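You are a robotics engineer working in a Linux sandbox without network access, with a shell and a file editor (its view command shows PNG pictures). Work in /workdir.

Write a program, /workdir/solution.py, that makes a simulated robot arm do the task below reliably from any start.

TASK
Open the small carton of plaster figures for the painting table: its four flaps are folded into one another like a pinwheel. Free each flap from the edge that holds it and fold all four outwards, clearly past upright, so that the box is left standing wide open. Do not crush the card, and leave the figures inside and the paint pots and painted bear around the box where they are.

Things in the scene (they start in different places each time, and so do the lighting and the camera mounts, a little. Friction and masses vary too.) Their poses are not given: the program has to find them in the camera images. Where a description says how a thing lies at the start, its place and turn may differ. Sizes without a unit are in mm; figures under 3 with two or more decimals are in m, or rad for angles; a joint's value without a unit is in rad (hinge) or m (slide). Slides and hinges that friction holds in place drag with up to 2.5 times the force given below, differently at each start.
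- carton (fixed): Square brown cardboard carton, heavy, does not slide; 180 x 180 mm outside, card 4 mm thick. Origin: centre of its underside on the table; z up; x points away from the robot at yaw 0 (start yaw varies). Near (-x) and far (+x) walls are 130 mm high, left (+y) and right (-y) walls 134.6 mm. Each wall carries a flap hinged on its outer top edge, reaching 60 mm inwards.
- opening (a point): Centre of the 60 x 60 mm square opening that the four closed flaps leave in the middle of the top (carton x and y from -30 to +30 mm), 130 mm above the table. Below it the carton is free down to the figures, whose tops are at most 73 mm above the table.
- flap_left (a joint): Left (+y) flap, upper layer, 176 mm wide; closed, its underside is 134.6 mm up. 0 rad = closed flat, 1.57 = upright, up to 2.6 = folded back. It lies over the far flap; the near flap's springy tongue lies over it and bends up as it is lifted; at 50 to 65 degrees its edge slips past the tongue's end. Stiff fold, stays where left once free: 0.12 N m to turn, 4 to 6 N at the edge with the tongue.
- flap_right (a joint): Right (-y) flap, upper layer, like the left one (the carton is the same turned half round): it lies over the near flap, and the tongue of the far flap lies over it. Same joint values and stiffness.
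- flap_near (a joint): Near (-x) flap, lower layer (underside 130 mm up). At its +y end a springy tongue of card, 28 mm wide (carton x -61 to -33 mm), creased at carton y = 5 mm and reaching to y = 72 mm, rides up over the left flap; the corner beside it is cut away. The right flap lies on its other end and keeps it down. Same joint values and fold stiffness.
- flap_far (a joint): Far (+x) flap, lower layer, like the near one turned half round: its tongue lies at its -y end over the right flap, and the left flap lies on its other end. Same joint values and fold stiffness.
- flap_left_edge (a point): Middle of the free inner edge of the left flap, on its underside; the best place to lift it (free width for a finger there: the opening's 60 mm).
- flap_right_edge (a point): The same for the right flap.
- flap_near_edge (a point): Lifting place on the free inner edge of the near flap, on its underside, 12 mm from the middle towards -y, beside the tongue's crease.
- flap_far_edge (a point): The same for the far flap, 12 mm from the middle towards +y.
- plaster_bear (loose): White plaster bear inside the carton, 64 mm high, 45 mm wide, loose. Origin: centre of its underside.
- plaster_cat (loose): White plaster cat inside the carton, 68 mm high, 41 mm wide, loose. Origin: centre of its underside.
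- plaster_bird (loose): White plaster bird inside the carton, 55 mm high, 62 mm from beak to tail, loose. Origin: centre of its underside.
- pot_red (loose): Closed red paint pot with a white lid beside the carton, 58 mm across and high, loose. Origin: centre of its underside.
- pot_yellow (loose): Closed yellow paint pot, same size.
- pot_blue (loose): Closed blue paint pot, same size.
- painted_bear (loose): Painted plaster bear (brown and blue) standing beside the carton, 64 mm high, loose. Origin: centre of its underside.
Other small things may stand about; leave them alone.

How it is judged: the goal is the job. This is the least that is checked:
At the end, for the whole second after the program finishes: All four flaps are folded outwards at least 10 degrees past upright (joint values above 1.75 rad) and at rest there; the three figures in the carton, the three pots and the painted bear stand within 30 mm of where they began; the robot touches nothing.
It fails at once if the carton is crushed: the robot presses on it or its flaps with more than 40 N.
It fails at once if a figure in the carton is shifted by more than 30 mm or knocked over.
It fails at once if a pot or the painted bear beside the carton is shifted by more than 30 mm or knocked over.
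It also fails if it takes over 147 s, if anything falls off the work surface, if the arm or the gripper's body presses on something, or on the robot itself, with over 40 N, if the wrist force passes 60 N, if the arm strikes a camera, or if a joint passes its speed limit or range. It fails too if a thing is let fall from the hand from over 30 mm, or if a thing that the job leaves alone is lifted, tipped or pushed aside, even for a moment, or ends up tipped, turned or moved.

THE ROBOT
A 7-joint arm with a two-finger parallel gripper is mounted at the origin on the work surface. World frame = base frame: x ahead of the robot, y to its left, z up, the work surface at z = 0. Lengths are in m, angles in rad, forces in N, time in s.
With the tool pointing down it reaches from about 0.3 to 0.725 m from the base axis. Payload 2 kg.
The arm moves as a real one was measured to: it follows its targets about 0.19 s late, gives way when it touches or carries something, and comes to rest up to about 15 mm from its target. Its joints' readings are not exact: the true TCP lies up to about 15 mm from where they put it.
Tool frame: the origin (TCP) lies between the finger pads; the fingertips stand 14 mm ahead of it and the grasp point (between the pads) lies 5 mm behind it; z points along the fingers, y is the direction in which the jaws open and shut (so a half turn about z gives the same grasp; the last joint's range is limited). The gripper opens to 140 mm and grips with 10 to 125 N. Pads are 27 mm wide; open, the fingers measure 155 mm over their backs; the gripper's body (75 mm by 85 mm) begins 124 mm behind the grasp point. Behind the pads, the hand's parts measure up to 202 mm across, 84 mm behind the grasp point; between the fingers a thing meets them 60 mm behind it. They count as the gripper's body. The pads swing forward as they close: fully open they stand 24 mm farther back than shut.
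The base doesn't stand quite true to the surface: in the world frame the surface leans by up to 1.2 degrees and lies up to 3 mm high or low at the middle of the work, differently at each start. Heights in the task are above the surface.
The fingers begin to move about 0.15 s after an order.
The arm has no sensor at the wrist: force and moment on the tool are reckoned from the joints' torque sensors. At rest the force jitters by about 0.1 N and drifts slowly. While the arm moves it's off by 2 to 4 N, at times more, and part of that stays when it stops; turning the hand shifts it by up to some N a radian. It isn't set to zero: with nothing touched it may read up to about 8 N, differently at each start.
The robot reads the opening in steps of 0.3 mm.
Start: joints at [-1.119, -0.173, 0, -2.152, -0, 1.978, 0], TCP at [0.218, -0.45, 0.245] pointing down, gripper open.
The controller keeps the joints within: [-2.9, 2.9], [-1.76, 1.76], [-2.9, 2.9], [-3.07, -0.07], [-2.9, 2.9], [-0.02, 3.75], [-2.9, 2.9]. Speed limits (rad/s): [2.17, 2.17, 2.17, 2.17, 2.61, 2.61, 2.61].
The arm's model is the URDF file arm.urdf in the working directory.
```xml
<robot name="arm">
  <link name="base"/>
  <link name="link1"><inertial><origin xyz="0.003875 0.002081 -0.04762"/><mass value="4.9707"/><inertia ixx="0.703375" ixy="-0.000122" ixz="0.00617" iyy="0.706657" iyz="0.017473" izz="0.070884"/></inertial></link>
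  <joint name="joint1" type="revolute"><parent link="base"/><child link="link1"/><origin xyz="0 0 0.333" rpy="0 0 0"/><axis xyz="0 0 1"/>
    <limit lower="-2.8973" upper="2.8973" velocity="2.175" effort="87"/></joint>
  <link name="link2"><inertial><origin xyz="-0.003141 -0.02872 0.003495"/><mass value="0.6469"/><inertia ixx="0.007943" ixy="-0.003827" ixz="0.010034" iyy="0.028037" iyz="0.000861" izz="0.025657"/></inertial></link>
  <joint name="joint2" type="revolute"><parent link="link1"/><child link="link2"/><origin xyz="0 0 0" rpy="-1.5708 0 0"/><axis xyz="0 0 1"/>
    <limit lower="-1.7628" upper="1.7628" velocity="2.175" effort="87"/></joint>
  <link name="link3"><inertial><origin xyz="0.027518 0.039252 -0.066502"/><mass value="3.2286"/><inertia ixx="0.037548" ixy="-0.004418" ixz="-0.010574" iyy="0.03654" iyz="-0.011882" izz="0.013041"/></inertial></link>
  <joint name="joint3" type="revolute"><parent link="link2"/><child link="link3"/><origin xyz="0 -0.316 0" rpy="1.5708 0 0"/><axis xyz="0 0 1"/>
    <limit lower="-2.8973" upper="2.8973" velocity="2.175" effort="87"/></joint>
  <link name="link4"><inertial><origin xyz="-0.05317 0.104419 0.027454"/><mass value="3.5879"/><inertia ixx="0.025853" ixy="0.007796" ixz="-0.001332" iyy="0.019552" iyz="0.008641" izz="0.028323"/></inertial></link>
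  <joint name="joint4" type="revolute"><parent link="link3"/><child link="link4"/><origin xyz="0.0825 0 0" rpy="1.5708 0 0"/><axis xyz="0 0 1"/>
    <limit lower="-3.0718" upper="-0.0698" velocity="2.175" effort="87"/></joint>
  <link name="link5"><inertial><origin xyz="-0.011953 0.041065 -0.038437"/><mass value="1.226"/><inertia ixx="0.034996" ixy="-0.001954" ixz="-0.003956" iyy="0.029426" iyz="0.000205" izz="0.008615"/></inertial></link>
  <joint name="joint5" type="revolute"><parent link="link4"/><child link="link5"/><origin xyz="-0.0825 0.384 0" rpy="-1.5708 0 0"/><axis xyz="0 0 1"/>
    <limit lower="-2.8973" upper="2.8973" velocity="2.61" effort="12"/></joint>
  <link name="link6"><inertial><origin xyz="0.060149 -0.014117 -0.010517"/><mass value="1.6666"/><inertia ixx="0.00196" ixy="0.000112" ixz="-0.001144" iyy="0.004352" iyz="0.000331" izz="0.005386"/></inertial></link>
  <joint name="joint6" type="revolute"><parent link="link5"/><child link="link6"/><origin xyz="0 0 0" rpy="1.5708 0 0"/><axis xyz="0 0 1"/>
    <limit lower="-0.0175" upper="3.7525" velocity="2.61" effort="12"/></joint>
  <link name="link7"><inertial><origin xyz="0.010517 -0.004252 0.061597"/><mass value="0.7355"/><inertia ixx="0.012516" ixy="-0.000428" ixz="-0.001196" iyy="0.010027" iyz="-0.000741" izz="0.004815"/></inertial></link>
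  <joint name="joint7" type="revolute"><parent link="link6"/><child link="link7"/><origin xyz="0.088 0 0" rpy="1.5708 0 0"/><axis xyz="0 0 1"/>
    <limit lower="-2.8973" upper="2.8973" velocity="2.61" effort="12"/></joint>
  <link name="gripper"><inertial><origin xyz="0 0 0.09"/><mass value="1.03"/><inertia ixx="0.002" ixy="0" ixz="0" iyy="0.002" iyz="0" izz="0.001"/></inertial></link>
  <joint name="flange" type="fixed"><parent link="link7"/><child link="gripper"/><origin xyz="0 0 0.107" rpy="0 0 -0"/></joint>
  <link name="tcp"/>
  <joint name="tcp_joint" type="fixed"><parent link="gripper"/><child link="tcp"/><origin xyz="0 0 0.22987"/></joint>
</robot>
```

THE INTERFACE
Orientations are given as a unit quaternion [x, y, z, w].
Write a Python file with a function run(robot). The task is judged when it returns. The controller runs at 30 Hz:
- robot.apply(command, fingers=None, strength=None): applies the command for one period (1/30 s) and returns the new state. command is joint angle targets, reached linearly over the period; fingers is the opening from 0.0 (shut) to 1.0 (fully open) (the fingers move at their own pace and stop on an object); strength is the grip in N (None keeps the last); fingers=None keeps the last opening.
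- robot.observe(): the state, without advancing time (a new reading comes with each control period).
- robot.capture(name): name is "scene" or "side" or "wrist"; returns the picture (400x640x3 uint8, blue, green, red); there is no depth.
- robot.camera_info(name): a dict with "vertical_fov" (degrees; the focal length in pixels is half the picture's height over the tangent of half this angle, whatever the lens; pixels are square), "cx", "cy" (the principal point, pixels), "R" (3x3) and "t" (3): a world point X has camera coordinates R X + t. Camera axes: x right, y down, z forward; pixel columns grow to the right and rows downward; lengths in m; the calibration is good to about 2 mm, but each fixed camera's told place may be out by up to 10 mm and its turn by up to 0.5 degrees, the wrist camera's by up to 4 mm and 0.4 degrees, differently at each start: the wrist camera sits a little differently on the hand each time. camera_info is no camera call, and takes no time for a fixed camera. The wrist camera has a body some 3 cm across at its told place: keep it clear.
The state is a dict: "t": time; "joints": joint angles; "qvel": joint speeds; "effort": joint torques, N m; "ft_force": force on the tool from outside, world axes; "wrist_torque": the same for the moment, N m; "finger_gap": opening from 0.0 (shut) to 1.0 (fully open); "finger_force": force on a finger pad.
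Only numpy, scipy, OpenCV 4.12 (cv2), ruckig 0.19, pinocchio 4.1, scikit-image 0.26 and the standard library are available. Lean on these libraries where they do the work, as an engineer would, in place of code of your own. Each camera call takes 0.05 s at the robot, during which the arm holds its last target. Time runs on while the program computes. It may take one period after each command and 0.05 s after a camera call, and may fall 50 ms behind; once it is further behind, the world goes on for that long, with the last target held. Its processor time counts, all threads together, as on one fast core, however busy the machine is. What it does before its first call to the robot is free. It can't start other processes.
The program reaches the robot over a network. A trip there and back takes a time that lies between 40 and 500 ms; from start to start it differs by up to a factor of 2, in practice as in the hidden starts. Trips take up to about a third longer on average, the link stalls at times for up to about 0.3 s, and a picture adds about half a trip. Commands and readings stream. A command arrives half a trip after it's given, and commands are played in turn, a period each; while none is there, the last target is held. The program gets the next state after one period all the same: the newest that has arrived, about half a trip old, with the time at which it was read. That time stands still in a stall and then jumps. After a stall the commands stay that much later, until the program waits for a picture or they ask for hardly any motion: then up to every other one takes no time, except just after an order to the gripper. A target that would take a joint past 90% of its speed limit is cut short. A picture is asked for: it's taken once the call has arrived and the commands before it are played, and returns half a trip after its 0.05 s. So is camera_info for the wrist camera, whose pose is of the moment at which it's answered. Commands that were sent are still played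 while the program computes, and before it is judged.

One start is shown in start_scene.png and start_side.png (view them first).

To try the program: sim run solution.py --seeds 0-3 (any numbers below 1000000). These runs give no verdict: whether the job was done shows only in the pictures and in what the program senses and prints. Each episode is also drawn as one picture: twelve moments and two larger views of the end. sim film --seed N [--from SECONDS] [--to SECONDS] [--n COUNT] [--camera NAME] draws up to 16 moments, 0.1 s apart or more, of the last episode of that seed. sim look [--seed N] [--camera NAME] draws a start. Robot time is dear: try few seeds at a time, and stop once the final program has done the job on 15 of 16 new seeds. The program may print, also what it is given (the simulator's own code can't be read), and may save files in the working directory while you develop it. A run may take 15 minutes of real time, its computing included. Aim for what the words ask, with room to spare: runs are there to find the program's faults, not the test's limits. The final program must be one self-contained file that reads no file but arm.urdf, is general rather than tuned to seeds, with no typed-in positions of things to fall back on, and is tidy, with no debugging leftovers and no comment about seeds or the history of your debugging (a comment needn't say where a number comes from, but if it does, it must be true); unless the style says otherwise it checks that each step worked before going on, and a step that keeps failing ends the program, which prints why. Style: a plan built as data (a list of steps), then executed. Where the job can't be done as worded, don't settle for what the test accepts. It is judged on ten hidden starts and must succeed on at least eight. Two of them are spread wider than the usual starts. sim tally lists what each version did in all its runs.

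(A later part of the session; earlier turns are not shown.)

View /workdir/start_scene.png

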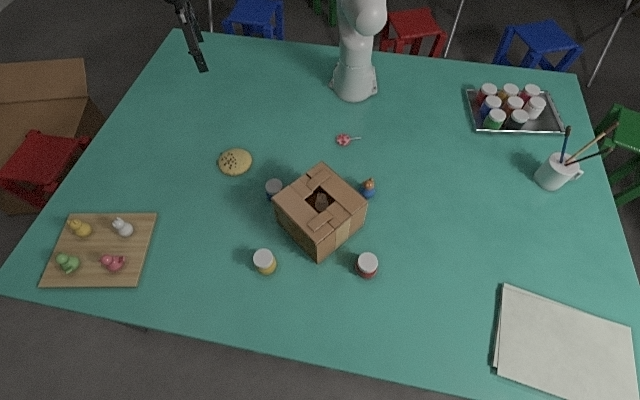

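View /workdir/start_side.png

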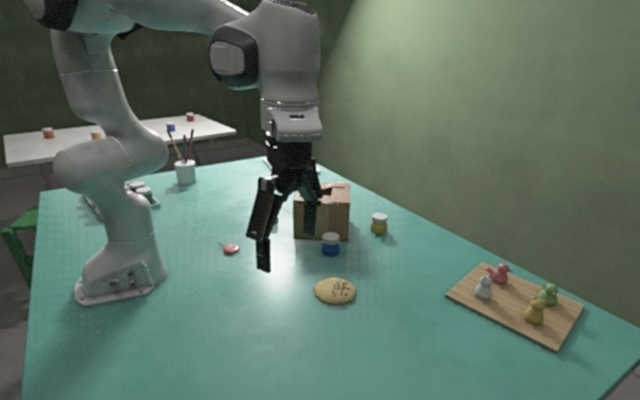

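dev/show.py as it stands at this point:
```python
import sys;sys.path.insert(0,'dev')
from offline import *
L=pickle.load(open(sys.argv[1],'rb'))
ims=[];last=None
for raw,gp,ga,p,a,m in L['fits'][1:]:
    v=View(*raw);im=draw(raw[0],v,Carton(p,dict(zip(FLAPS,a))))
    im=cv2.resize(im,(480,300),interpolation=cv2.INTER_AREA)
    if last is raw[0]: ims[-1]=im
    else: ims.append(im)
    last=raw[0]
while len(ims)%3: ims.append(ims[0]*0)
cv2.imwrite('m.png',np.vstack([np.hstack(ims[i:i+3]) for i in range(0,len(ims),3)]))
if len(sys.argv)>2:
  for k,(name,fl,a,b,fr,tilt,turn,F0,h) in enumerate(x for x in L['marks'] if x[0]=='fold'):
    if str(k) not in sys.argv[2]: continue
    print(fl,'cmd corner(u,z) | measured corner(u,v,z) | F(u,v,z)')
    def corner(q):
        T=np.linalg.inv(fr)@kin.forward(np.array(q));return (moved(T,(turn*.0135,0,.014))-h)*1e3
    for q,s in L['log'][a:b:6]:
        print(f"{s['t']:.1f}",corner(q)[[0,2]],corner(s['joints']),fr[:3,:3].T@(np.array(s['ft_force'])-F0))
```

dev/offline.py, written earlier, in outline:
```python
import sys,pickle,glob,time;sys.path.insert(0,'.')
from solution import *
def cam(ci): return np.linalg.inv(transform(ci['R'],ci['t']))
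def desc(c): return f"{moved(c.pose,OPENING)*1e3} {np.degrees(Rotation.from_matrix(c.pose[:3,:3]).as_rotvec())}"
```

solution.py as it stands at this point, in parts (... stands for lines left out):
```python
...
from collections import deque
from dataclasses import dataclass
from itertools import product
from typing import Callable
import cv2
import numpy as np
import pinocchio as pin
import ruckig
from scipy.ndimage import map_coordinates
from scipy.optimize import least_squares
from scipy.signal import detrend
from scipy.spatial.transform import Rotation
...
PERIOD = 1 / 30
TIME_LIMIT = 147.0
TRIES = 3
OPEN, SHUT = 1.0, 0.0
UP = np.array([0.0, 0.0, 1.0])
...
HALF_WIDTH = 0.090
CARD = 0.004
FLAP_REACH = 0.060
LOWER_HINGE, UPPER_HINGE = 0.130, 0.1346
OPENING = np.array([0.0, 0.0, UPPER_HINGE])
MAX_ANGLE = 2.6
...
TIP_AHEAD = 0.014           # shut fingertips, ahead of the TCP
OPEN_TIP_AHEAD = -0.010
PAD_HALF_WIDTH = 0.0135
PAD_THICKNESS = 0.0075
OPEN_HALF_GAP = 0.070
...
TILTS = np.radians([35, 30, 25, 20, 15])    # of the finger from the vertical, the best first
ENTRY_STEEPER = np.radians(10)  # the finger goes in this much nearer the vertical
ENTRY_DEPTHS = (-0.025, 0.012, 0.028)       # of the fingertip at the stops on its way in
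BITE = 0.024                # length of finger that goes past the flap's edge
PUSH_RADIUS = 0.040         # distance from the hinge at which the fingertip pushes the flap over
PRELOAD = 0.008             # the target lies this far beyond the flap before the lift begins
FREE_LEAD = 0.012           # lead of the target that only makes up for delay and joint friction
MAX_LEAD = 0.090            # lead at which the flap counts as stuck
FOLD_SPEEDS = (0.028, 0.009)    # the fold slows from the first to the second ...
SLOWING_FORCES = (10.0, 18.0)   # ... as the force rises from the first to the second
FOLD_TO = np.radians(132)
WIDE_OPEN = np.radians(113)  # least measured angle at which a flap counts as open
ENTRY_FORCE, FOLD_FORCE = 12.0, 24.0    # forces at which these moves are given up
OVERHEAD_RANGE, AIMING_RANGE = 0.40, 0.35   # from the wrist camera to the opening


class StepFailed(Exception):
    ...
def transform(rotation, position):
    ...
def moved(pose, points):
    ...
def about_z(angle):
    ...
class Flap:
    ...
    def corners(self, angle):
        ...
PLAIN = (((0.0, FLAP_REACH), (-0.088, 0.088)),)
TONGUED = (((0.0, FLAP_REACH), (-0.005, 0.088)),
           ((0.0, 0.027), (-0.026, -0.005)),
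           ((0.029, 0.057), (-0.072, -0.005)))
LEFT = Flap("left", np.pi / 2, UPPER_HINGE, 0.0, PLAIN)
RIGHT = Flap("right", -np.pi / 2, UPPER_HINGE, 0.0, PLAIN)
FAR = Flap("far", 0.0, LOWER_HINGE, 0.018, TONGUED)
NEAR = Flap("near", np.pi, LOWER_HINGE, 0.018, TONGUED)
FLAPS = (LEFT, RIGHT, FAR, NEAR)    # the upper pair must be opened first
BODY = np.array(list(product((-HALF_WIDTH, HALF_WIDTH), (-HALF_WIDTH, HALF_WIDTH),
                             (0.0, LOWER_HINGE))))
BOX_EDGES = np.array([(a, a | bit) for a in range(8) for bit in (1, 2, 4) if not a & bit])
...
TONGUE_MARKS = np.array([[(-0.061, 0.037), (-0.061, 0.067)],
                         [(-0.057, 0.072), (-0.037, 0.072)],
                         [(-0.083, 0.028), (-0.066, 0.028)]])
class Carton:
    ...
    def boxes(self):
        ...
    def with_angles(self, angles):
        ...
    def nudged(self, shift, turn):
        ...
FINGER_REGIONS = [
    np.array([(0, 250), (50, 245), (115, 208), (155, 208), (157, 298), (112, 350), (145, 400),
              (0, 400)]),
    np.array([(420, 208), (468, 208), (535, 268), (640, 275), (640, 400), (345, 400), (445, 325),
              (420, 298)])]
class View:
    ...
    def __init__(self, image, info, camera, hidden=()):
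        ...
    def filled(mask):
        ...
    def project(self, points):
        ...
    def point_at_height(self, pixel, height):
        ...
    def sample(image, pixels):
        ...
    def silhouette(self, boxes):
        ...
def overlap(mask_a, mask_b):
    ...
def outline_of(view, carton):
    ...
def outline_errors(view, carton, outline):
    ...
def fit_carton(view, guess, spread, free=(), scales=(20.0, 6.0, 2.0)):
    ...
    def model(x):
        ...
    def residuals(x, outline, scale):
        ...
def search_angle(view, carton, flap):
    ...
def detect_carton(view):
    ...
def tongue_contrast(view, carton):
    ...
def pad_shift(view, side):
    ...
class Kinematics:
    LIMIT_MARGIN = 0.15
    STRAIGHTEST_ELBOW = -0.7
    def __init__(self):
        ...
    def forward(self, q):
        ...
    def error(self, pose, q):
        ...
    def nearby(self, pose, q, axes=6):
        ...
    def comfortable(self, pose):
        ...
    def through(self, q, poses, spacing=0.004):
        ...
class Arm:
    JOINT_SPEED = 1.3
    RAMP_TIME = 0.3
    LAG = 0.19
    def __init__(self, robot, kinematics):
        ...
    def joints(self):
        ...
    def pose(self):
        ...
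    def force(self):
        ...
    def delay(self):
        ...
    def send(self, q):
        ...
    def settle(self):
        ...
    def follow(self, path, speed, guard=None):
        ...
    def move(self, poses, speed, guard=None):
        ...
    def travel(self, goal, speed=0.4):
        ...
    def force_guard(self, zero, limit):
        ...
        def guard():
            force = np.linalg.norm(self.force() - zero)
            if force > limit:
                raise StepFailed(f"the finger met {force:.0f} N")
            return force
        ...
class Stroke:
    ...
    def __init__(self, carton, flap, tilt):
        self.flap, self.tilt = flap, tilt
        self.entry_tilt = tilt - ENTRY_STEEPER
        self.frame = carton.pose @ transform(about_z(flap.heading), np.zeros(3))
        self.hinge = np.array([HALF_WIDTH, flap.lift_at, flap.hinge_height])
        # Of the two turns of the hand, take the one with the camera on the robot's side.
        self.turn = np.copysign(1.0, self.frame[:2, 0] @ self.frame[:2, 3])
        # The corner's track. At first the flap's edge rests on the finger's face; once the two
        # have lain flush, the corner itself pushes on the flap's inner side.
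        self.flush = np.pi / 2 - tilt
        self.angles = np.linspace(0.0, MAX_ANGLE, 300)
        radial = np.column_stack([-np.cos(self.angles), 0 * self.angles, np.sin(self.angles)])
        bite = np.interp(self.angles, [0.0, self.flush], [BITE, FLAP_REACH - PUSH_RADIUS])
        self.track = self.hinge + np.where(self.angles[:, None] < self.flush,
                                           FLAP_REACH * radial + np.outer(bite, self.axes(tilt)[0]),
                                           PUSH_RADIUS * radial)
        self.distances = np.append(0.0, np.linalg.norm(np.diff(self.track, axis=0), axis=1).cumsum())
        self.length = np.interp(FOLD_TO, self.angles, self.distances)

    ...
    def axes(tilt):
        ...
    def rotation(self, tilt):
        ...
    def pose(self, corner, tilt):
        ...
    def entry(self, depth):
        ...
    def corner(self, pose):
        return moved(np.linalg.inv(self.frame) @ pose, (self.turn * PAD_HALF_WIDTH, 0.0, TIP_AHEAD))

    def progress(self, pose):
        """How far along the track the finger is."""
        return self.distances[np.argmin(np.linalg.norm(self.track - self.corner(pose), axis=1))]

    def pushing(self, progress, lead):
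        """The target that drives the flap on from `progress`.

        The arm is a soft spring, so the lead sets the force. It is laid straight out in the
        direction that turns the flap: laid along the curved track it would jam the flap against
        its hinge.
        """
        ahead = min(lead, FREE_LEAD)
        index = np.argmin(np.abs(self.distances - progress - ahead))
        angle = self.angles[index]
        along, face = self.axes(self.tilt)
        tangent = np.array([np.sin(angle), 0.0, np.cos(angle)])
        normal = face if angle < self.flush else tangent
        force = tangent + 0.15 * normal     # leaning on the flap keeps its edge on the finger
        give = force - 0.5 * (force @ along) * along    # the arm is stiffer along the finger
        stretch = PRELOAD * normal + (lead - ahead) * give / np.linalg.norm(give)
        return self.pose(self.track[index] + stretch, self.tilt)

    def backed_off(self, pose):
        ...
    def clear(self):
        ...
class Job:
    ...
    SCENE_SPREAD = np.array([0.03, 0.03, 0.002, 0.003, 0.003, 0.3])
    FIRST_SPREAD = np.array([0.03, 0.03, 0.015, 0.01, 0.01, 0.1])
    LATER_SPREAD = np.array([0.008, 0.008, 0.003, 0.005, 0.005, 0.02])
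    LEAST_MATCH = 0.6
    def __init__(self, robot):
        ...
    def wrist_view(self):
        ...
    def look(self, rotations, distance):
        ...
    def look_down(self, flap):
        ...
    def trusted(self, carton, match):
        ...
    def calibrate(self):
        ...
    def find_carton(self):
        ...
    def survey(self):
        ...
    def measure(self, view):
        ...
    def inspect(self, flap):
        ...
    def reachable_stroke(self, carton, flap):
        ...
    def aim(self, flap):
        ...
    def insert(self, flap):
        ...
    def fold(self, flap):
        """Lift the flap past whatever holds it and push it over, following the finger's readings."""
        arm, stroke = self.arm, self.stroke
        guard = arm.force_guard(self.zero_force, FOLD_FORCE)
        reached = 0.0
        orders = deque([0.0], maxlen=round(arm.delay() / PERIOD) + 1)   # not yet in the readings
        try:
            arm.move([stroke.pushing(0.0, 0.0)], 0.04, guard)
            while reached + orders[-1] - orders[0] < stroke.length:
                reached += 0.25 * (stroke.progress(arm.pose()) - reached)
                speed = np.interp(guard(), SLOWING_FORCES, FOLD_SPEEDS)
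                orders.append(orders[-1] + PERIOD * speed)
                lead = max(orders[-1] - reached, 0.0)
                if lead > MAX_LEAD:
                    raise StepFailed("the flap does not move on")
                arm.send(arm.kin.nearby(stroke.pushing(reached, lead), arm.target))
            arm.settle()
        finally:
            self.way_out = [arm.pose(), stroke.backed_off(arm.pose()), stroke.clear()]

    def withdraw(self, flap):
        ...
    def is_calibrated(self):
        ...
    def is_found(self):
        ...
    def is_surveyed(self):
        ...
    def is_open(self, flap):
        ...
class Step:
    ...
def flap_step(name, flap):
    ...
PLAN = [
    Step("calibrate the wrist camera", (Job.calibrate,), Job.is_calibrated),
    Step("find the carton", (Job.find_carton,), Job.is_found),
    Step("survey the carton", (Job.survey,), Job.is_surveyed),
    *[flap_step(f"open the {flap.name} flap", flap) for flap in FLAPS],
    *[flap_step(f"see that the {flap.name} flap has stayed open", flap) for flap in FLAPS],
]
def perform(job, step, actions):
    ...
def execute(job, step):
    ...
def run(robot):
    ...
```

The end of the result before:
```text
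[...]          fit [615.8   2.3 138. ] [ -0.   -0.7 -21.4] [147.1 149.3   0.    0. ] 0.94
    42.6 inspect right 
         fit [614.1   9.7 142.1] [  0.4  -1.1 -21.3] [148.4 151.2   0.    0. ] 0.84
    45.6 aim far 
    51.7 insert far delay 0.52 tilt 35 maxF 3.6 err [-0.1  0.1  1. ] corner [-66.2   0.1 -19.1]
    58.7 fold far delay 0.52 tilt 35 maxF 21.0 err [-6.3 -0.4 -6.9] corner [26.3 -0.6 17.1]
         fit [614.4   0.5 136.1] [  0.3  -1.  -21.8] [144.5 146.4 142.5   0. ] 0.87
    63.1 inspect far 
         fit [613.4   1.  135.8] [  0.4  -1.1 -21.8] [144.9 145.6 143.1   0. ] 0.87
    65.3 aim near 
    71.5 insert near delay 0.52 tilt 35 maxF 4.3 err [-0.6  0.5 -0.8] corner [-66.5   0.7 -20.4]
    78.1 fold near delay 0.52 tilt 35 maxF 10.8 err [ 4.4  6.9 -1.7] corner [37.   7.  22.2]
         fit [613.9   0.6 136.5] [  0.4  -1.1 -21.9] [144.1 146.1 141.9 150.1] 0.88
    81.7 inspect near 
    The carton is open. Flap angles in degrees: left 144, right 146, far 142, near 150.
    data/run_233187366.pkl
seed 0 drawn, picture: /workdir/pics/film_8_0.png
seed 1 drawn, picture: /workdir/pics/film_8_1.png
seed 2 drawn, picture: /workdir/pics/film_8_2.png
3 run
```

```bash
cd /workdir; python3 dev/show.py data/run_233187366.pkl 12
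```

View /workdir/m.png

View /workdir/pics/film_8_2.png

```text
right cmd corner(u,z) | measured corner(u,v,z) | F(u,v,z)
32.2 [-61.5 -14.7] [-67.1  -1.9 -19.2] [-0.5 -3.3 -1.2]
32.4 [-59.1 -14.8] [-67.1  -1.9 -19.2] [-0.5 -3.4 -1.3]
32.6 [-51.8 -14.9] [-67.1  -1.9 -19.2] [-0.3 -3.5 -1.3]
32.8 [-43.9 -15. ] [-66.6  -1.5 -18.9] [-0.8 -4.  -1.5]
33.0 [-39.9 -15.1] [-62.8   0.7 -18. ] [-1.1 -3.9 -1. ]
33.2 [-39.7 -12.3] [-54.6  -1.7 -17.6] [ 0.7 -3.  -1.2]
33.4 [-39.5  -6.8] [-48.   -6.  -20.9] [-1.  -2.5 -2.1]
33.6 [-38.   -1.4] [-46.3  -6.6 -22.5] [-1.1 -3.9 -1.4]
33.8 [-34.9   3.3] [-46.2  -6.5 -21.7] [-0.8 -4.2 -4.8]
34.0 [-31.8   8. ] [-46.   -6.4 -20.6] [-0.7 -4.2 -7.3]
34.2 [-28.8  12.7] [-45.8  -6.3 -19.1] [-1.  -4.8 -8.6]
34.4 [-26.   17.3] [-45.5  -6.2 -17.7] [-2.1 -5.1 -9.4]
34.6 [-23.5  21.4] [-45.2  -6.2 -15.6] [ -2.3  -5.8 -10.7]
34.8 [-21.7  24.6] [-44.6  -6.1 -12.1] [ -2.   -6.2 -11.2]
35.0 [-19.6  28.2] [-43.8  -6.   -8.6] [ -2.1  -6.3 -11.6]
35.2 [-17.7  31.2] [-42.6  -5.9  -4.4] [ -3.1  -5.6 -11. ]
35.4 [-15.3  34.7] [-41.   -5.9   0.1] [ -2.5  -5.3 -10.8]
35.6 [-12.7  38. ] [-39.   -5.8   4.4] [ -2.9  -4.8 -10.3]
35.8 [-9.5 41.5] [-36.4  -5.8   9. ] [-4.2 -4.1 -9.3]
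36.0 [-5.7 45. ] [-33.2  -5.8  13.8] [-3.9 -4.5 -9.1]
36.2 [-2.1 47.9] [-29.5  -5.8  18.3] [-3.2 -6.1 -8.7]
36.4 [ 2.3 50.7] [-25.6  -5.7  22.3] [-2.3 -7.7 -8.1]
36.6 [ 8.  51.5] [-21.3  -3.8  27.1] [-0.3 -6.1 -7. ]
36.8 [14.8 50.3] [-17.7  -2.9  30.3] [-2.7 -4.3 -8.8]
37.0 [20.9 50. ] [-15.5  -2.9  31.4] [-3.5 -3.6 -8.3]
37.2 [27.1 49.1] [-11.7  -2.9  33. ] [-5.3 -2.9 -7.8]
37.4 [33.3 46.4] [-6.4 -2.9 34.4] [-7.2 -3.6 -6. ]
37.6 [39.3 42.2] [-1.8 -2.8 35.1] [-6.7 -2.8 -4.1]
37.8 [44.6 37.3] [ 3.1 -2.8 35. ] [-6.9 -2.1 -2.6]
38.0 [49.5 29.7] [ 8.9 -2.7 34. ] [-7.1 -2.9 -1.9]
38.2 [52.1 20.4] [14.9 -2.7 31.8] [-6.6 -2.7 -1.4]
38.4 [52.4 16.7] [20.7 -2.6 28.3] [-5.8 -3.4  0.2]
far cmd corner(u,z) | measured corner(u,v,z) | F(u,v,z)
51.7 [-56.8 -16.7] [-66.1   0.2 -19. ] [-1.3  1.5  0.2]
51.9 [-54.2 -16.4] [-65.8   0.3 -18.6] [-1.7  1.3 -0.4]
52.1 [-47.3 -15.7] [-65.8   0.3 -18.6] [-1.7  1.4 -0.4]
52.3 [-41.4 -15.2] [-63.7   0.1 -17.4] [-1.7  1.7 -1.2]
52.5 [-39.7 -15.1] [-55.8  -0.8 -15.7] [-5.6  0.6  0.3]
52.7 [-39.7 -11.2] [-55.2  -0.5 -17.9] [-9.6  0.5  1.2]
52.9 [-39.4  -5.7] [-54.2  -0.5 -20. ] [-9.8 -0.4  1.5]
53.1 [-37.6  -0.8] [-53.8  -0.4 -20.6] [-10.3  -1.1   1.3]
53.3 [-34.6   3.8] [-53.8  -0.4 -20.6] [-10.4  -1.1   1.1]
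53.5 [-31.8   8.1] [-53.7  -0.4 -20.3] [-11.2  -1.   -1. ]
53.7 [-29.2  12.1] [-53.6  -0.4 -20.2] [-12.5  -0.2  -2.1]
53.9 [-26.9  15.6] [-53.5  -0.3 -20. ] [-13.2  -0.3  -2.9]
54.1 [-25.2  18.2] [-53.2  -0.1 -19.1] [-16.4  -1.8  -2.8]
54.3 [-24.1  20.1] [-53.    0.  -17.9] [-18.1  -2.4  -3.1]
54.5 [-23.4  21.6] [-52.7   0.  -15.2] [-18.3  -2.6  -3.2]
54.7 [-22.8  23.1] [-52.1  -0.  -11.6] [-18.8  -3.3  -2.6]
54.9 [-22.3  24.8] [-51.   -0.1  -7.1] [-15.1  -2.6  -2.1]
55.1 [-21.4  27. ] [-49.    0.   -1.2] [-15.2  -3.9  -0.6]
55.3 [-20.2  29.7] [-46.4   0.    4.7] [-15.3  -2.9   1.5]
55.5 [-18.3  33.1] [-41.3   0.1  11.2] [-11.1  -2.1   0.3]
55.7 [-15.1  37.1] [-34.6   0.2  18.1] [-8.  -1.  -0.7]
55.9 [-11.2  40.8] [-30.6   0.1  22.2] [-4.6 -0.1 -1.2]
56.1 [-6.5 44.3] [-28.1  -0.1  24.5] [-4.1  0.  -3.7]
56.3 [-1.  46.2] [-24.9  -0.1  26.8] [-3.6  1.1 -4.7]
56.5 [ 4.6 47.7] [-23.1  -0.2  28. ] [-5.8  1.8 -5.8]
56.7 [10. 49.] [-20.3  -0.3  29.7] [-5.3  1.8 -5.7]
56.9 [16.1 49. ] [-15.7  -0.3  31.6] [-6.   0.7 -5.9]
57.1 [22.5 47.4] [-10.8  -0.4  33. ] [-6.4  0.6 -5.1]
57.3 [28.5 44.8] [-5.8 -0.5 33.6] [-6.7 -0.2 -4.7]
57.5 [34.6 40.5] [-0.6 -0.5 33.6] [-7.6  0.7 -3.9]
57.7 [39.7 34.6] [ 5.3 -0.5 32.6] [-8.2  0.9 -3.5]
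57.9 [43.7 27. ] [10.9 -0.6 30.6] [-8.6  1.3 -1. ]
58.1 [45.5 19.8] [16.2 -0.5 27.6] [-10.1   0.9  -0.3]
58.3 [45.5 19.8] [20.8 -0.5 23.7] [-9.5  0.2  0.5]
```

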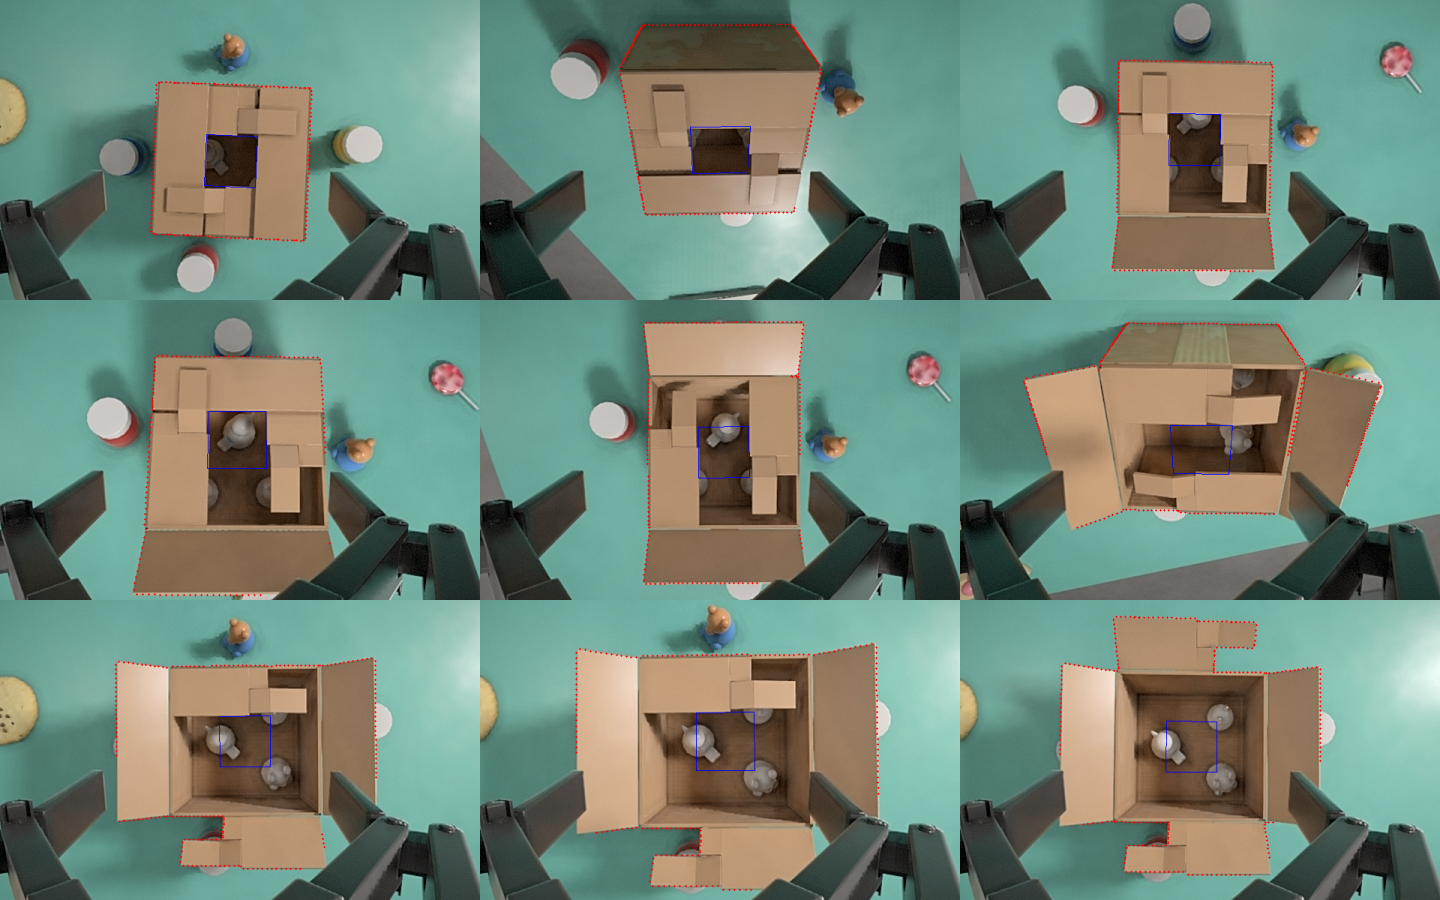

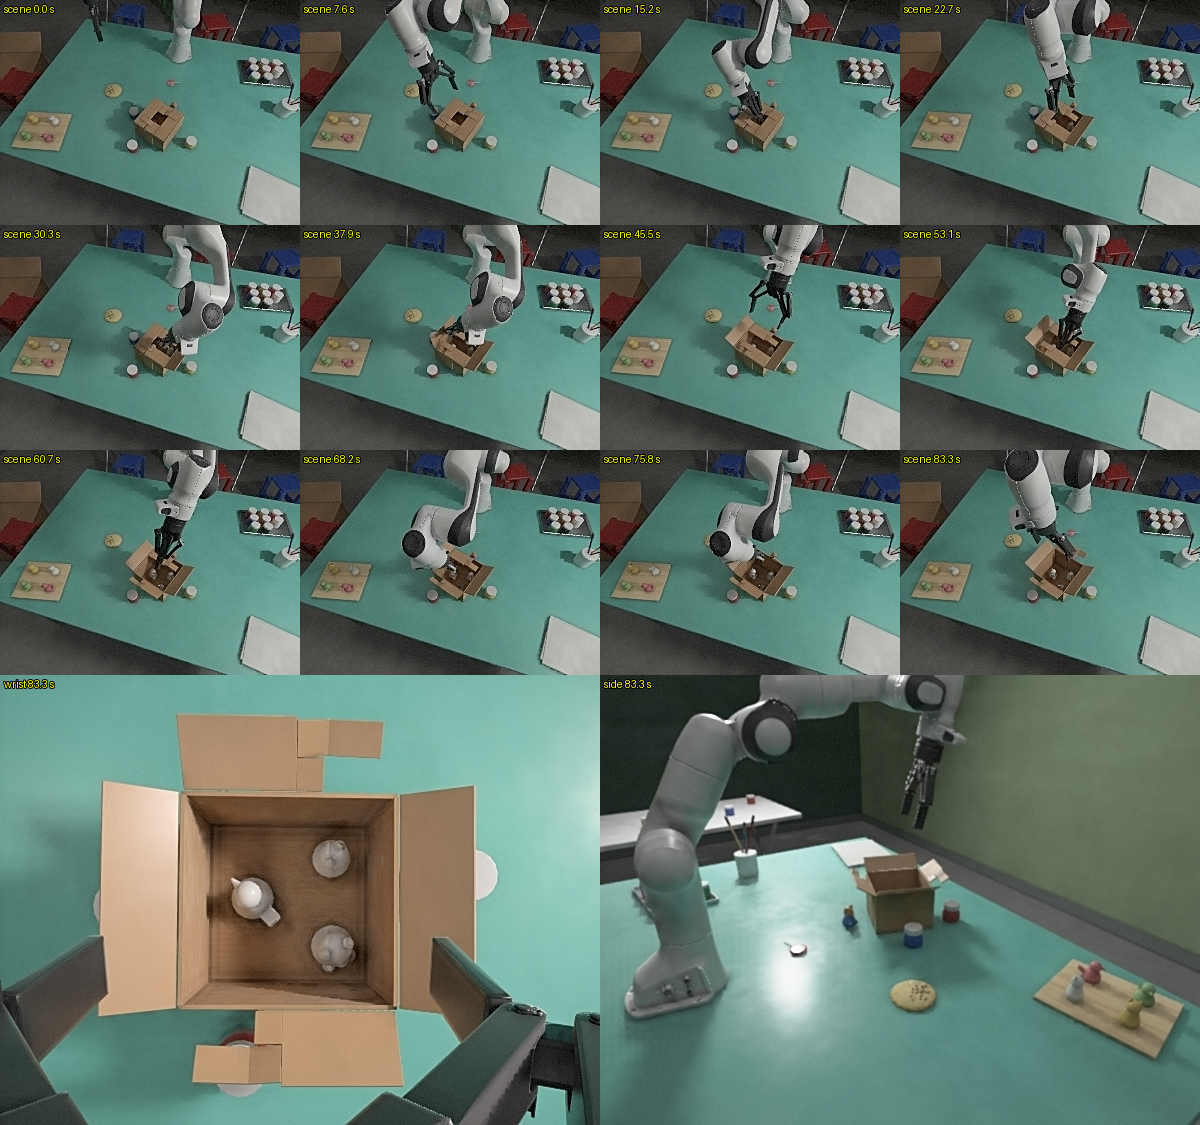

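```bash
cd /workdir; python3 - <<'E'
s=open('solution.py').read()
def rep(a,b):
    global s
    assert s.count(a)==1,a
    s=s.replace(a,b)
rep("FOLD_TO = np.radians(132)","""END_LOAD = 6.0              # force towards the hinge above which the finger eases off ...
EASING_RATE, MAX_EASING = 0.0015, 0.018     # ... at this speed per N, and at most this far
FOLD_TO = np.radians(124)""")
rep("        radial = np.column_stack([-np.cos(self.angles), 0 * self.angles, np.sin(self.angles)])","        self.radial = np.column_stack([-np.cos(self.angles), 0 * self.angles, np.sin(self.angles)])")
rep('''        self.track = self.hinge + np.where(self.angles[:, None] < self.flush,
                                           FLAP_REACH * radial + np.outer(bite, self.axes(tilt)[0]),
                                           PUSH_RADIUS * radial)
''','''        under_edge = FLAP_REACH * self.radial + np.outer(bite, self.axes(tilt)[0])
        self.track = self.hinge + np.where(self.angles[:, None] < self.flush, under_edge,
                                           PUSH_RADIUS * self.radial)
''')
rep('''    def pushing(self, progress, lead):
        """The target that drives the flap on from `progress`.
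''','''    def index(self, progress):
        return np.argmin(np.abs(self.distances - progress))

    def end_load(self, progress, force):
        """The part of the force on the tool that comes of pressing the flap towards its hinge."""
        return force @ self.frame[:3, :3] @ self.radial[self.index(progress)]

    def pushing(self, progress, lead, easing=0.0):
        """The target that drives the flap on from `progress`, eased away from the hinge.
''')
rep("index = np.argmin(np.abs(self.distances - progress - ahead))","index = self.index(progress + ahead)")
rep("self.track[index] + stretch, self.tilt)","self.track[index] + stretch + easing * self.radial[index], self.tilt)")
rep("        reached = 0.0\n","        reached = easing = 0.0\n")
rep('''                speed = np.interp(guard(), SLOWING_FORCES, FOLD_SPEEDS)
''','''                force = guard()
                excess = stroke.end_load(reached, force) - END_LOAD
                easing = np.clip(easing + PERIOD * EASING_RATE * excess, 0.0, MAX_EASING)
                speed = np.interp(np.linalg.norm(force), SLOWING_FORCES, FOLD_SPEEDS)
''')
rep("stroke.pushing(reached, lead), arm.target","stroke.pushing(reached, lead, easing), arm.target")
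rep('''            force = np.linalg.norm(self.force() - zero)
            if force > limit:
                raise StepFailed(f"the finger met {force:.0f} N")
''','''            force = self.force() - zero
            if np.linalg.norm(force) > limit:
                raise StepFailed(f"the finger met {np.linalg.norm(force):.0f} N")
''')
open('solution.py','w').write(s)
E
cat solution.py dev/wrap.py > dev/try.py; sim run dev/try.py --seeds 2-6 > out.txt; grep -v -e calibrate -e find_carton -e ' aim ' -e inspect -e survey out.txt
```

```text
seed 2: ran (81.84 s, 0.28 s of it while the program computed)
  peaks (forces smoothed over 0.04 s; joint_speed as a share of its limit): {'wrist_N': 15.29, 'joint_speed': 0.56}
  printed:
         pad [0. 8.]
         pad [3. 9.]
         fit [598.7  23.1 133.3] [  0.1   0.  -19.7] [0. 0. 0. 0.] 0.97
         fit [613.9   0.4 135.4] [ -0.   -0.2 -21.5] [0. 0. 0. 0.] 0.99
         contrast 3.33
         contrast 0.04
         fit [613.9   0.4 135.3] [ -0.   -0.3 -21.5] [0. 0. 0. 0.] 0.99
         fit [611.1  -0.3 133.2] [ -0.1  -0.4 -21.6] [0. 0. 0. 0.] 1.0
    14.2 insert left delay 0.52 tilt 35 maxF 2.7 err [ 0.2 -0.1  0.4] corner [-65.8   0.  -19.6]
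    20.2 fold left delay 0.53 tilt 35 maxF 10.6 err [-2.6 -1.9  1.1] corner [26.4 -1.8 29.6]
         fit [615.4   2.1 137.3] [ -0.   -0.4 -21.2] [136.5   0.    0.    0. ] 0.96
         fit [614.9   3.9 136.7] [ -0.1  -0.6 -21.2] [136.6   0.    0.    0. ] 0.93
    31.9 insert right delay 0.52 tilt 35 maxF 5.2 err [-1.1 -1.8  0.7] corner [-67.1  -2.  -19.1]
    38.5 fold right delay 0.52 tilt 35 maxF 13.6 err [-0.9 -2.3 -7.5] corner [27.9 -2.8 20.5]
         fit [615.7   2.  137.2] [ -0.1  -0.8 -21.5] [138.9 144.5   0.    0. ] 0.96
         fit [614.2   9.6 141.3] [  0.3  -1.2 -21.2] [139.9 147.5   0.    0. ] 0.8
    51.2 insert far delay 0.52 tilt 35 maxF 2.9 err [-0.2  0.1  0.9] corner [-66.3   0.1 -19.1]
    57.4 fold far delay 0.52 tilt 35 maxF 15.6 err [-1.9 -0.8 -4.2] corner [27.1 -1.  24.2]
         fit [614.    0.1 135.7] [  0.3  -1.3 -21.7] [137.1 141.6 137.2   0. ] 0.87
         fit [612.4   1.2 134.5] [  0.4  -1.4 -21.8] [136.6 140.8 137.5   0. ] 0.86
    70.0 insert near delay 0.52 tilt 35 maxF 4.7 err [-0.6  0.6 -1. ] corner [-66.5   0.7 -20.6]
    76.5 fold near delay 0.52 tilt 35 maxF 10.7 err [ 5.   6.8 -4.5] corner [33.9  7.  23.6]
         fit [613.7   0.5 136.6] [  0.5  -1.4 -21.9] [134.4 143.2 135.9 148.2] 0.89
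    The carton is open. Flap angles in degrees: left 134, right 143, far 136, near 148.
    data/run_414035117.pkl
seed 3: ran (81.08 s, 0.23 s of it while the program computed)
  peaks (forces smoothed over 0.04 s; joint_speed as a share of its limit): {'wrist_N': 16.75, 'joint_speed': 0.57}
  printed:
         pad [-4.  4.]
         pad [3. 4.]
         fit [609.1 -35.7 134.7] [-0.  0. 25.] [0. 0. 0. 0.] 1.0
         fit [617.  -50.7 136.2] [-0.6 -0.2 24.1] [0. 0. 0. 0.] 1.0
         contrast 3.9
         contrast 0.04
         fit [616.9 -50.7 136.1] [-0.7 -0.2 24.1] [0. 0. 0. 0.] 1.0
         fit [612.7 -51.6 131.8] [-0.8 -0.2 23.7] [0. 0. 0. 0.] 1.0
    13.6 insert left delay 0.51 tilt 35 maxF 2.3 err [-0.7  1.1  0.4] corner [-66.6   1.4 -19.4]
    19.6 fold left delay 0.51 tilt 35 maxF 11.5 err [ 4.6  5.  -3.2] corner [33.6  5.5 25.3]
         fit [614.7 -51.8 134.9] [-0.8 -0.3 23.9] [146.1   0.    0.    0. ] 0.95
         fit [617.1 -41.8 139.1] [-0.7 -0.6 24.1] [144.3   0.    0.    0. ] 0.94
    31.1 insert right delay 0.51 tilt 35 maxF 4.6 err [-0.2 -0.9  0.3] corner [-66.2  -1.1 -19.7]
    38.1 fold right delay 0.51 tilt 35 maxF 15.5 err [-0.9 -0.8 -1. ] corner [28.1 -0.9 27.3]
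         fit [614.5 -51.7 135.4] [-1.2 -0.6 23.7] [144.9 137.2   0.    0. ] 0.92
         fit [613.8 -49.6 139. ] [-1.2 -1.2 23.8] [146.4 138.7   0.    0. ] 0.83
    50.9 insert far delay 0.51 tilt 35 maxF 3.2 err [-2.8  2.   0.2] corner [-68.9   2.  -19.8]
    57.4 fold far delay 0.51 tilt 35 maxF 17.4 err [ 1.7  3.1 -2.6] corner [30.7  3.4 25.8]
         fit [616.8 -50.8 138.8] [-1.6 -1.  23.8] [142.5 134.  140.1   0. ] 0.99
         fit [616.1 -49.3 138.5] [-1.7 -1.2 23.8] [141.6 134.1 142.5   0. ] 0.87
    69.6 insert near delay 0.51 tilt 35 maxF 5.4 err [-0.7 -0.3 -0.8] corner [-66.7  -0.4 -20.5]
    75.9 fold near delay 0.51 tilt 35 maxF 7.4 err [ 3.4 -1.7 -5.5] corner [32.3 -1.9 22.7]
         fit [616.8 -50.4 139.6] [-1.8 -1.2 23.7] [140.6 134.6 140.7 139.8] 0.97
    The carton is open. Flap angles in degrees: left 141, right 135, far 141, near 140.
    data/run_84390200.pkl
seed 4: ran (82.75 s, 0.29 s of it while the program computed)
  peaks (forces smoothed over 0.04 s; joint_speed as a share of its limit): {'wrist_N': 14.29, 'joint_speed': 0.56}
  printed:
         pad [ 0. -1.]
         pad [ 1. -1.]
         fit [579.3 -67.2 136. ] [  0.   -0.  -26.6] [0. 0. 0. 0.] 0.94
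         fit [603.7 -79.9 135.3] [ -0.5  -0.4 -27.3] [0. 0. 0. 0.] 0.98
         contrast 3.09
         contrast 0.04
         fit [603.8 -79.9 135.6] [ -0.6  -0.5 -27.2] [0. 0. 0. 0.] 1.0
         fit [602.3 -77.7 133.2] [ -0.6  -0.4 -27.2] [0. 0. 0. 0.] 0.92
    14.3 insert left delay 0.54 tilt 35 maxF 5.1 err [ 0.2 -0.1  0.4] corner [-65.8   0.  -19.6]
    21.1 fold left delay 0.54 tilt 35 maxF 13.6 err [-3.3 -3.2 -1.1] corner [25.7 -3.2 27.1]
         fit [606.5 -76.3 137.6] [ -0.9  -0.6 -27.1] [139.7   0.    0.    0. ] 0.99
         fit [605.7 -74.9 137.7] [ -0.9  -0.7 -26.6] [136.7   0.    0.    0. ] 0.91
    33.0 insert right delay 0.54 tilt 35 maxF 4.6 err [-1.  -1.8  0.9] corner [-67.  -2. -19.]
    39.5 fold right delay 0.54 tilt 35 maxF 10.8 err [-1.5 -2.8 -7.4] corner [27.3 -3.3 20.6]
         fit [606.5 -76.5 138.4] [ -1.1  -0.8 -27. ] [139.9 148.3   0.    0. ] 0.95
         fit [605.5 -70.6 143.6] [ -0.8  -0.8 -27.2] [138.2 149.2   0.    0. ] 0.84
    52.4 insert far delay 0.54 tilt 35 maxF 4.7 err [-0.1 -0.1  1. ] corner [-66.2  -0.  -19.1]
    58.6 fold far delay 0.54 tilt 35 maxF 16.0 err [-1.2 -0.7 -5.9] corner [27.7 -0.9 22.4]
         fit [604.1 -79.7 137.1] [ -1.   -1.1 -27.5] [138.7 145.5 138.6   0. ] 0.89
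         fit [602.4 -78.6 135.4] [ -0.9  -1.1 -27.5] [140.1 143.8 142.5   0. ] 0.91
    71.2 insert near delay 0.54 tilt 35 maxF 4.6 err [-0.6  0.7 -1. ] corner [-66.5   0.9 -20.6]
    77.7 fold near delay 0.54 tilt 35 maxF 7.9 err [ 5.7  6.5 -3.1] corner [34.7  6.7 25.1]
         fit [603.9 -79.7 137. ] [ -0.9  -1.1 -27.7] [137.2 145.1 138.8 150.5] 0.89
    The carton is open. Flap angles in degrees: left 137, right 145, far 139, near 150.
    data/run_948937498.pkl
seed 5: ran (85.63 s, 0.18 s of it while the program computed)
  peaks (forces smoothed over 0.04 s; joint_speed as a share of its limit): {'wrist_N': 15.95, 'joint_speed': 0.54}
  printed:
         pad [ 0. -5.]
         pad [ 4. -4.]
         fit [505.1 138.3 137.7] [ 0.  -0.  -9.8] [0. 0. 0. 0.] 0.99
         fit [522.5 134.7 138. ] [ -0.2  -0.2 -11.8] [0. 0. 0. 0.] 1.0
         contrast 3.63
         contrast 0.04
         fit [522.5 134.7 137.9] [ -0.3  -0.3 -11.7] [0. 0. 0. 0.] 1.0
         fit [519.9 134.6 136.1] [ -0.2  -0.3 -11.8] [0. 0. 0. 0.] 0.99
    15.3 insert left delay 0.61 tilt 35 maxF 3.5 err [ 0.6 -0.2  0.5] corner [-65.5  -0.  -19.4]
    22.3 fold left delay 0.60 tilt 35 maxF 15.1 err [-0.6 -1.5 -1.2] corner [28.4 -1.5 27.2]
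         fit [523.7 138.2 139.5] [ -0.2  -0.4 -11.6] [141.1   0.    0.    0. ] 0.98
         fit [522.8 140.1 137.9] [ -0.2  -0.5 -11.3] [131.9   0.    0.    0. ] 0.91
    34.7 insert right delay 0.61 tilt 35 maxF 5.0 err [-0.1 -1.4  1.2] corner [-66.1  -1.7 -18.6]
    41.1 fold right delay 0.60 tilt 35 maxF 11.6 err [-0.8 -3.1 -5.5] corner [28.  -3.6 22.5]
         fit [523.7 138.3 139.8] [ -0.2  -0.5 -11.8] [142.5 139.9   0.    0. ] 0.97
         fit [520.6 145.3 142.9] [  0.2  -0.7 -12. ] [142.1 140.9   0.    0. ] 0.88
    54.2 insert far delay 0.61 tilt 35 maxF 5.0 err [ 0.7 -0.9  1.3] corner [-65.4  -0.9 -18.7]
    60.9 fold far delay 0.61 tilt 35 maxF 16.2 err [ 0.1 -1.3 -7.9] corner [29.  -1.3 20.1]
         fit [522.5 134.7 138.7] [ -0.   -0.8 -12.1] [140.3 138.1 146.5   0. ] 0.93
         fit [520.7 134.7 135.3] [  0.   -0.9 -12. ] [141.  138.4 146.2   0. ] 0.88
    74.0 insert near delay 0.61 tilt 35 maxF 4.2 err [-0.1  0.6 -0.4] corner [-65.9   0.9 -19.9]
    80.4 fold near delay 0.61 tilt 35 maxF 9.1 err [ 3.1  6.8 -2.8] corner [32.1  7.2 25.6]
         fit [522.1 134.3 139.1] [ -0.   -0.8 -12.1] [140.8 137.6 146.  142.1] 0.96
    The carton is open. Flap angles in degrees: left 141, right 138, far 146, near 142.
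    data/run_436107662.pkl
seed 6: ran (84.18 s, 0.31 s of it while the program computed)
  peaks (forces smoothed over 0.04 s; joint_speed as a share of its limit): {'wrist_N': 13.25, 'joint_speed': 0.56}
  printed:
         pad [-3.  7.]
         pad [6. 6.]
         fit [520.   17.4 134. ] [ 0.   0.  -4.6] [0. 0. 0. 0.] 0.95
         fit [533.5   4.6 141.5] [-0.3 -0.3 -5.5] [0. 0. 0. 0.] 1.0
         contrast 3.39
         contrast 0.03
         fit [533.5   4.7 141.4] [-0.4 -0.3 -5.5] [0. 0. 0. 0.] 1.0
         fit [530.1   1.5 137.3] [-0.7 -0.2 -6. ] [0. 0. 0. 0.] 0.99
    14.9 insert left delay 0.60 tilt 35 maxF 3.9 err [0.3 0.5 1.1] corner [-65.7   0.7 -18.7]
    21.4 fold left delay 0.59 tilt 35 maxF 13.5 err [ 1.1 -0.1  2.2] corner [30.   0.2 30.4]
         fit [534.3   6.6 137.8] [-0.3 -0.3 -5.5] [142.6   0.   75.4   0. ] 0.91
         fit [533.4   8.1 136.8] [-0.4 -0.4 -5.4] [141.8   0.   74.2   0. ] 0.85
    33.5 insert right delay 0.59 tilt 35 maxF 3.7 err [ 0.8 -1.8  3.1] corner [-65.2  -2.  -16.8]
    39.9 fold right delay 0.59 tilt 35 maxF 13.8 err [-5.4 -0.8 -6.6] corner [23.5 -1.3 21.4]
         fit [536.1   6.4 142.3] [-0.5 -0.5 -5.7] [139.6 142.9   0.    0. ] 0.99
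         fit [530.2  12.5 147.4] [-0.3 -0.4 -5.7] [133.6 146.9   0.    0. ] 0.9
    52.8 insert far delay 0.60 tilt 35 maxF 4.8 err [-3.  -2.8 -0.2] corner [-69.   -2.6 -20.2]
    59.4 fold far delay 0.60 tilt 35 maxF 13.6 err [ 2.7 -4.3 -5.3] corner [31.6 -4.4 22.8]
         fit [534.    4.5 143. ] [-0.5 -0.8 -5.9] [132.3 143.2 137.1   0. ] 0.95
         fit [533.    5.5 140.5] [-0.4 -0.7 -6.1] [131.7 145.4 140.5   0. ] 0.94
    72.7 insert near delay 0.60 tilt 35 maxF 3.3 err [-0.   2.9 -0.8] corner [-65.9   3.1 -20.2]
    79.0 fold near delay 0.60 tilt 35 maxF 10.2 err [ 2.6  5.6 -1.4] corner [31.6  5.7 26.9]
         fit [533.8   4.4 143.6] [-0.5 -0.8 -6. ] [131.4 143.1 137.5 140.9] 0.99
    The carton is open. Flap angles in degrees: left 131, right 143, far 137, near 141.
    data/run_507474557.pkl
seed 2 drawn, picture: /workdir/pics/film_13_2.png
seed 3 drawn, picture: /workdir/pics/film_13_3.png
seed 4 drawn, picture: /workdir/pics/film_13_4.png
seed 5 drawn, picture: /workdir/pics/film_13_5.png
seed 6 drawn, picture: /workdir/pics/film_13_6.png
5 run
```

```bash
cd /workdir; python3 dev/show.py data/run_507474557.pkl; cat > dev/an4.py <<'E'
import sys;sys.path.insert(0,'dev')
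from offline import *
ims=[]
for f,k in (('507474557',5),('414035117',9),('414035117',-1),('948937498',9)):
    raw,gp,ga,p,a,m=pickle.load(open(f'data/run_{f}.pkl','rb'))['fits'][k];v=View(*raw)
    o=raw[0].copy();o[v.card==0]//=3;ims.append(draw(o,v,Carton(p,dict(zip(FLAPS,a)))))
cv2.imwrite('m1.png',np.vstack([np.hstack(ims[:2]),np.hstack(ims[2:])]))
E
python3 dev/an4.py
```

View /workdir/m.png

View /workdir/m1.png

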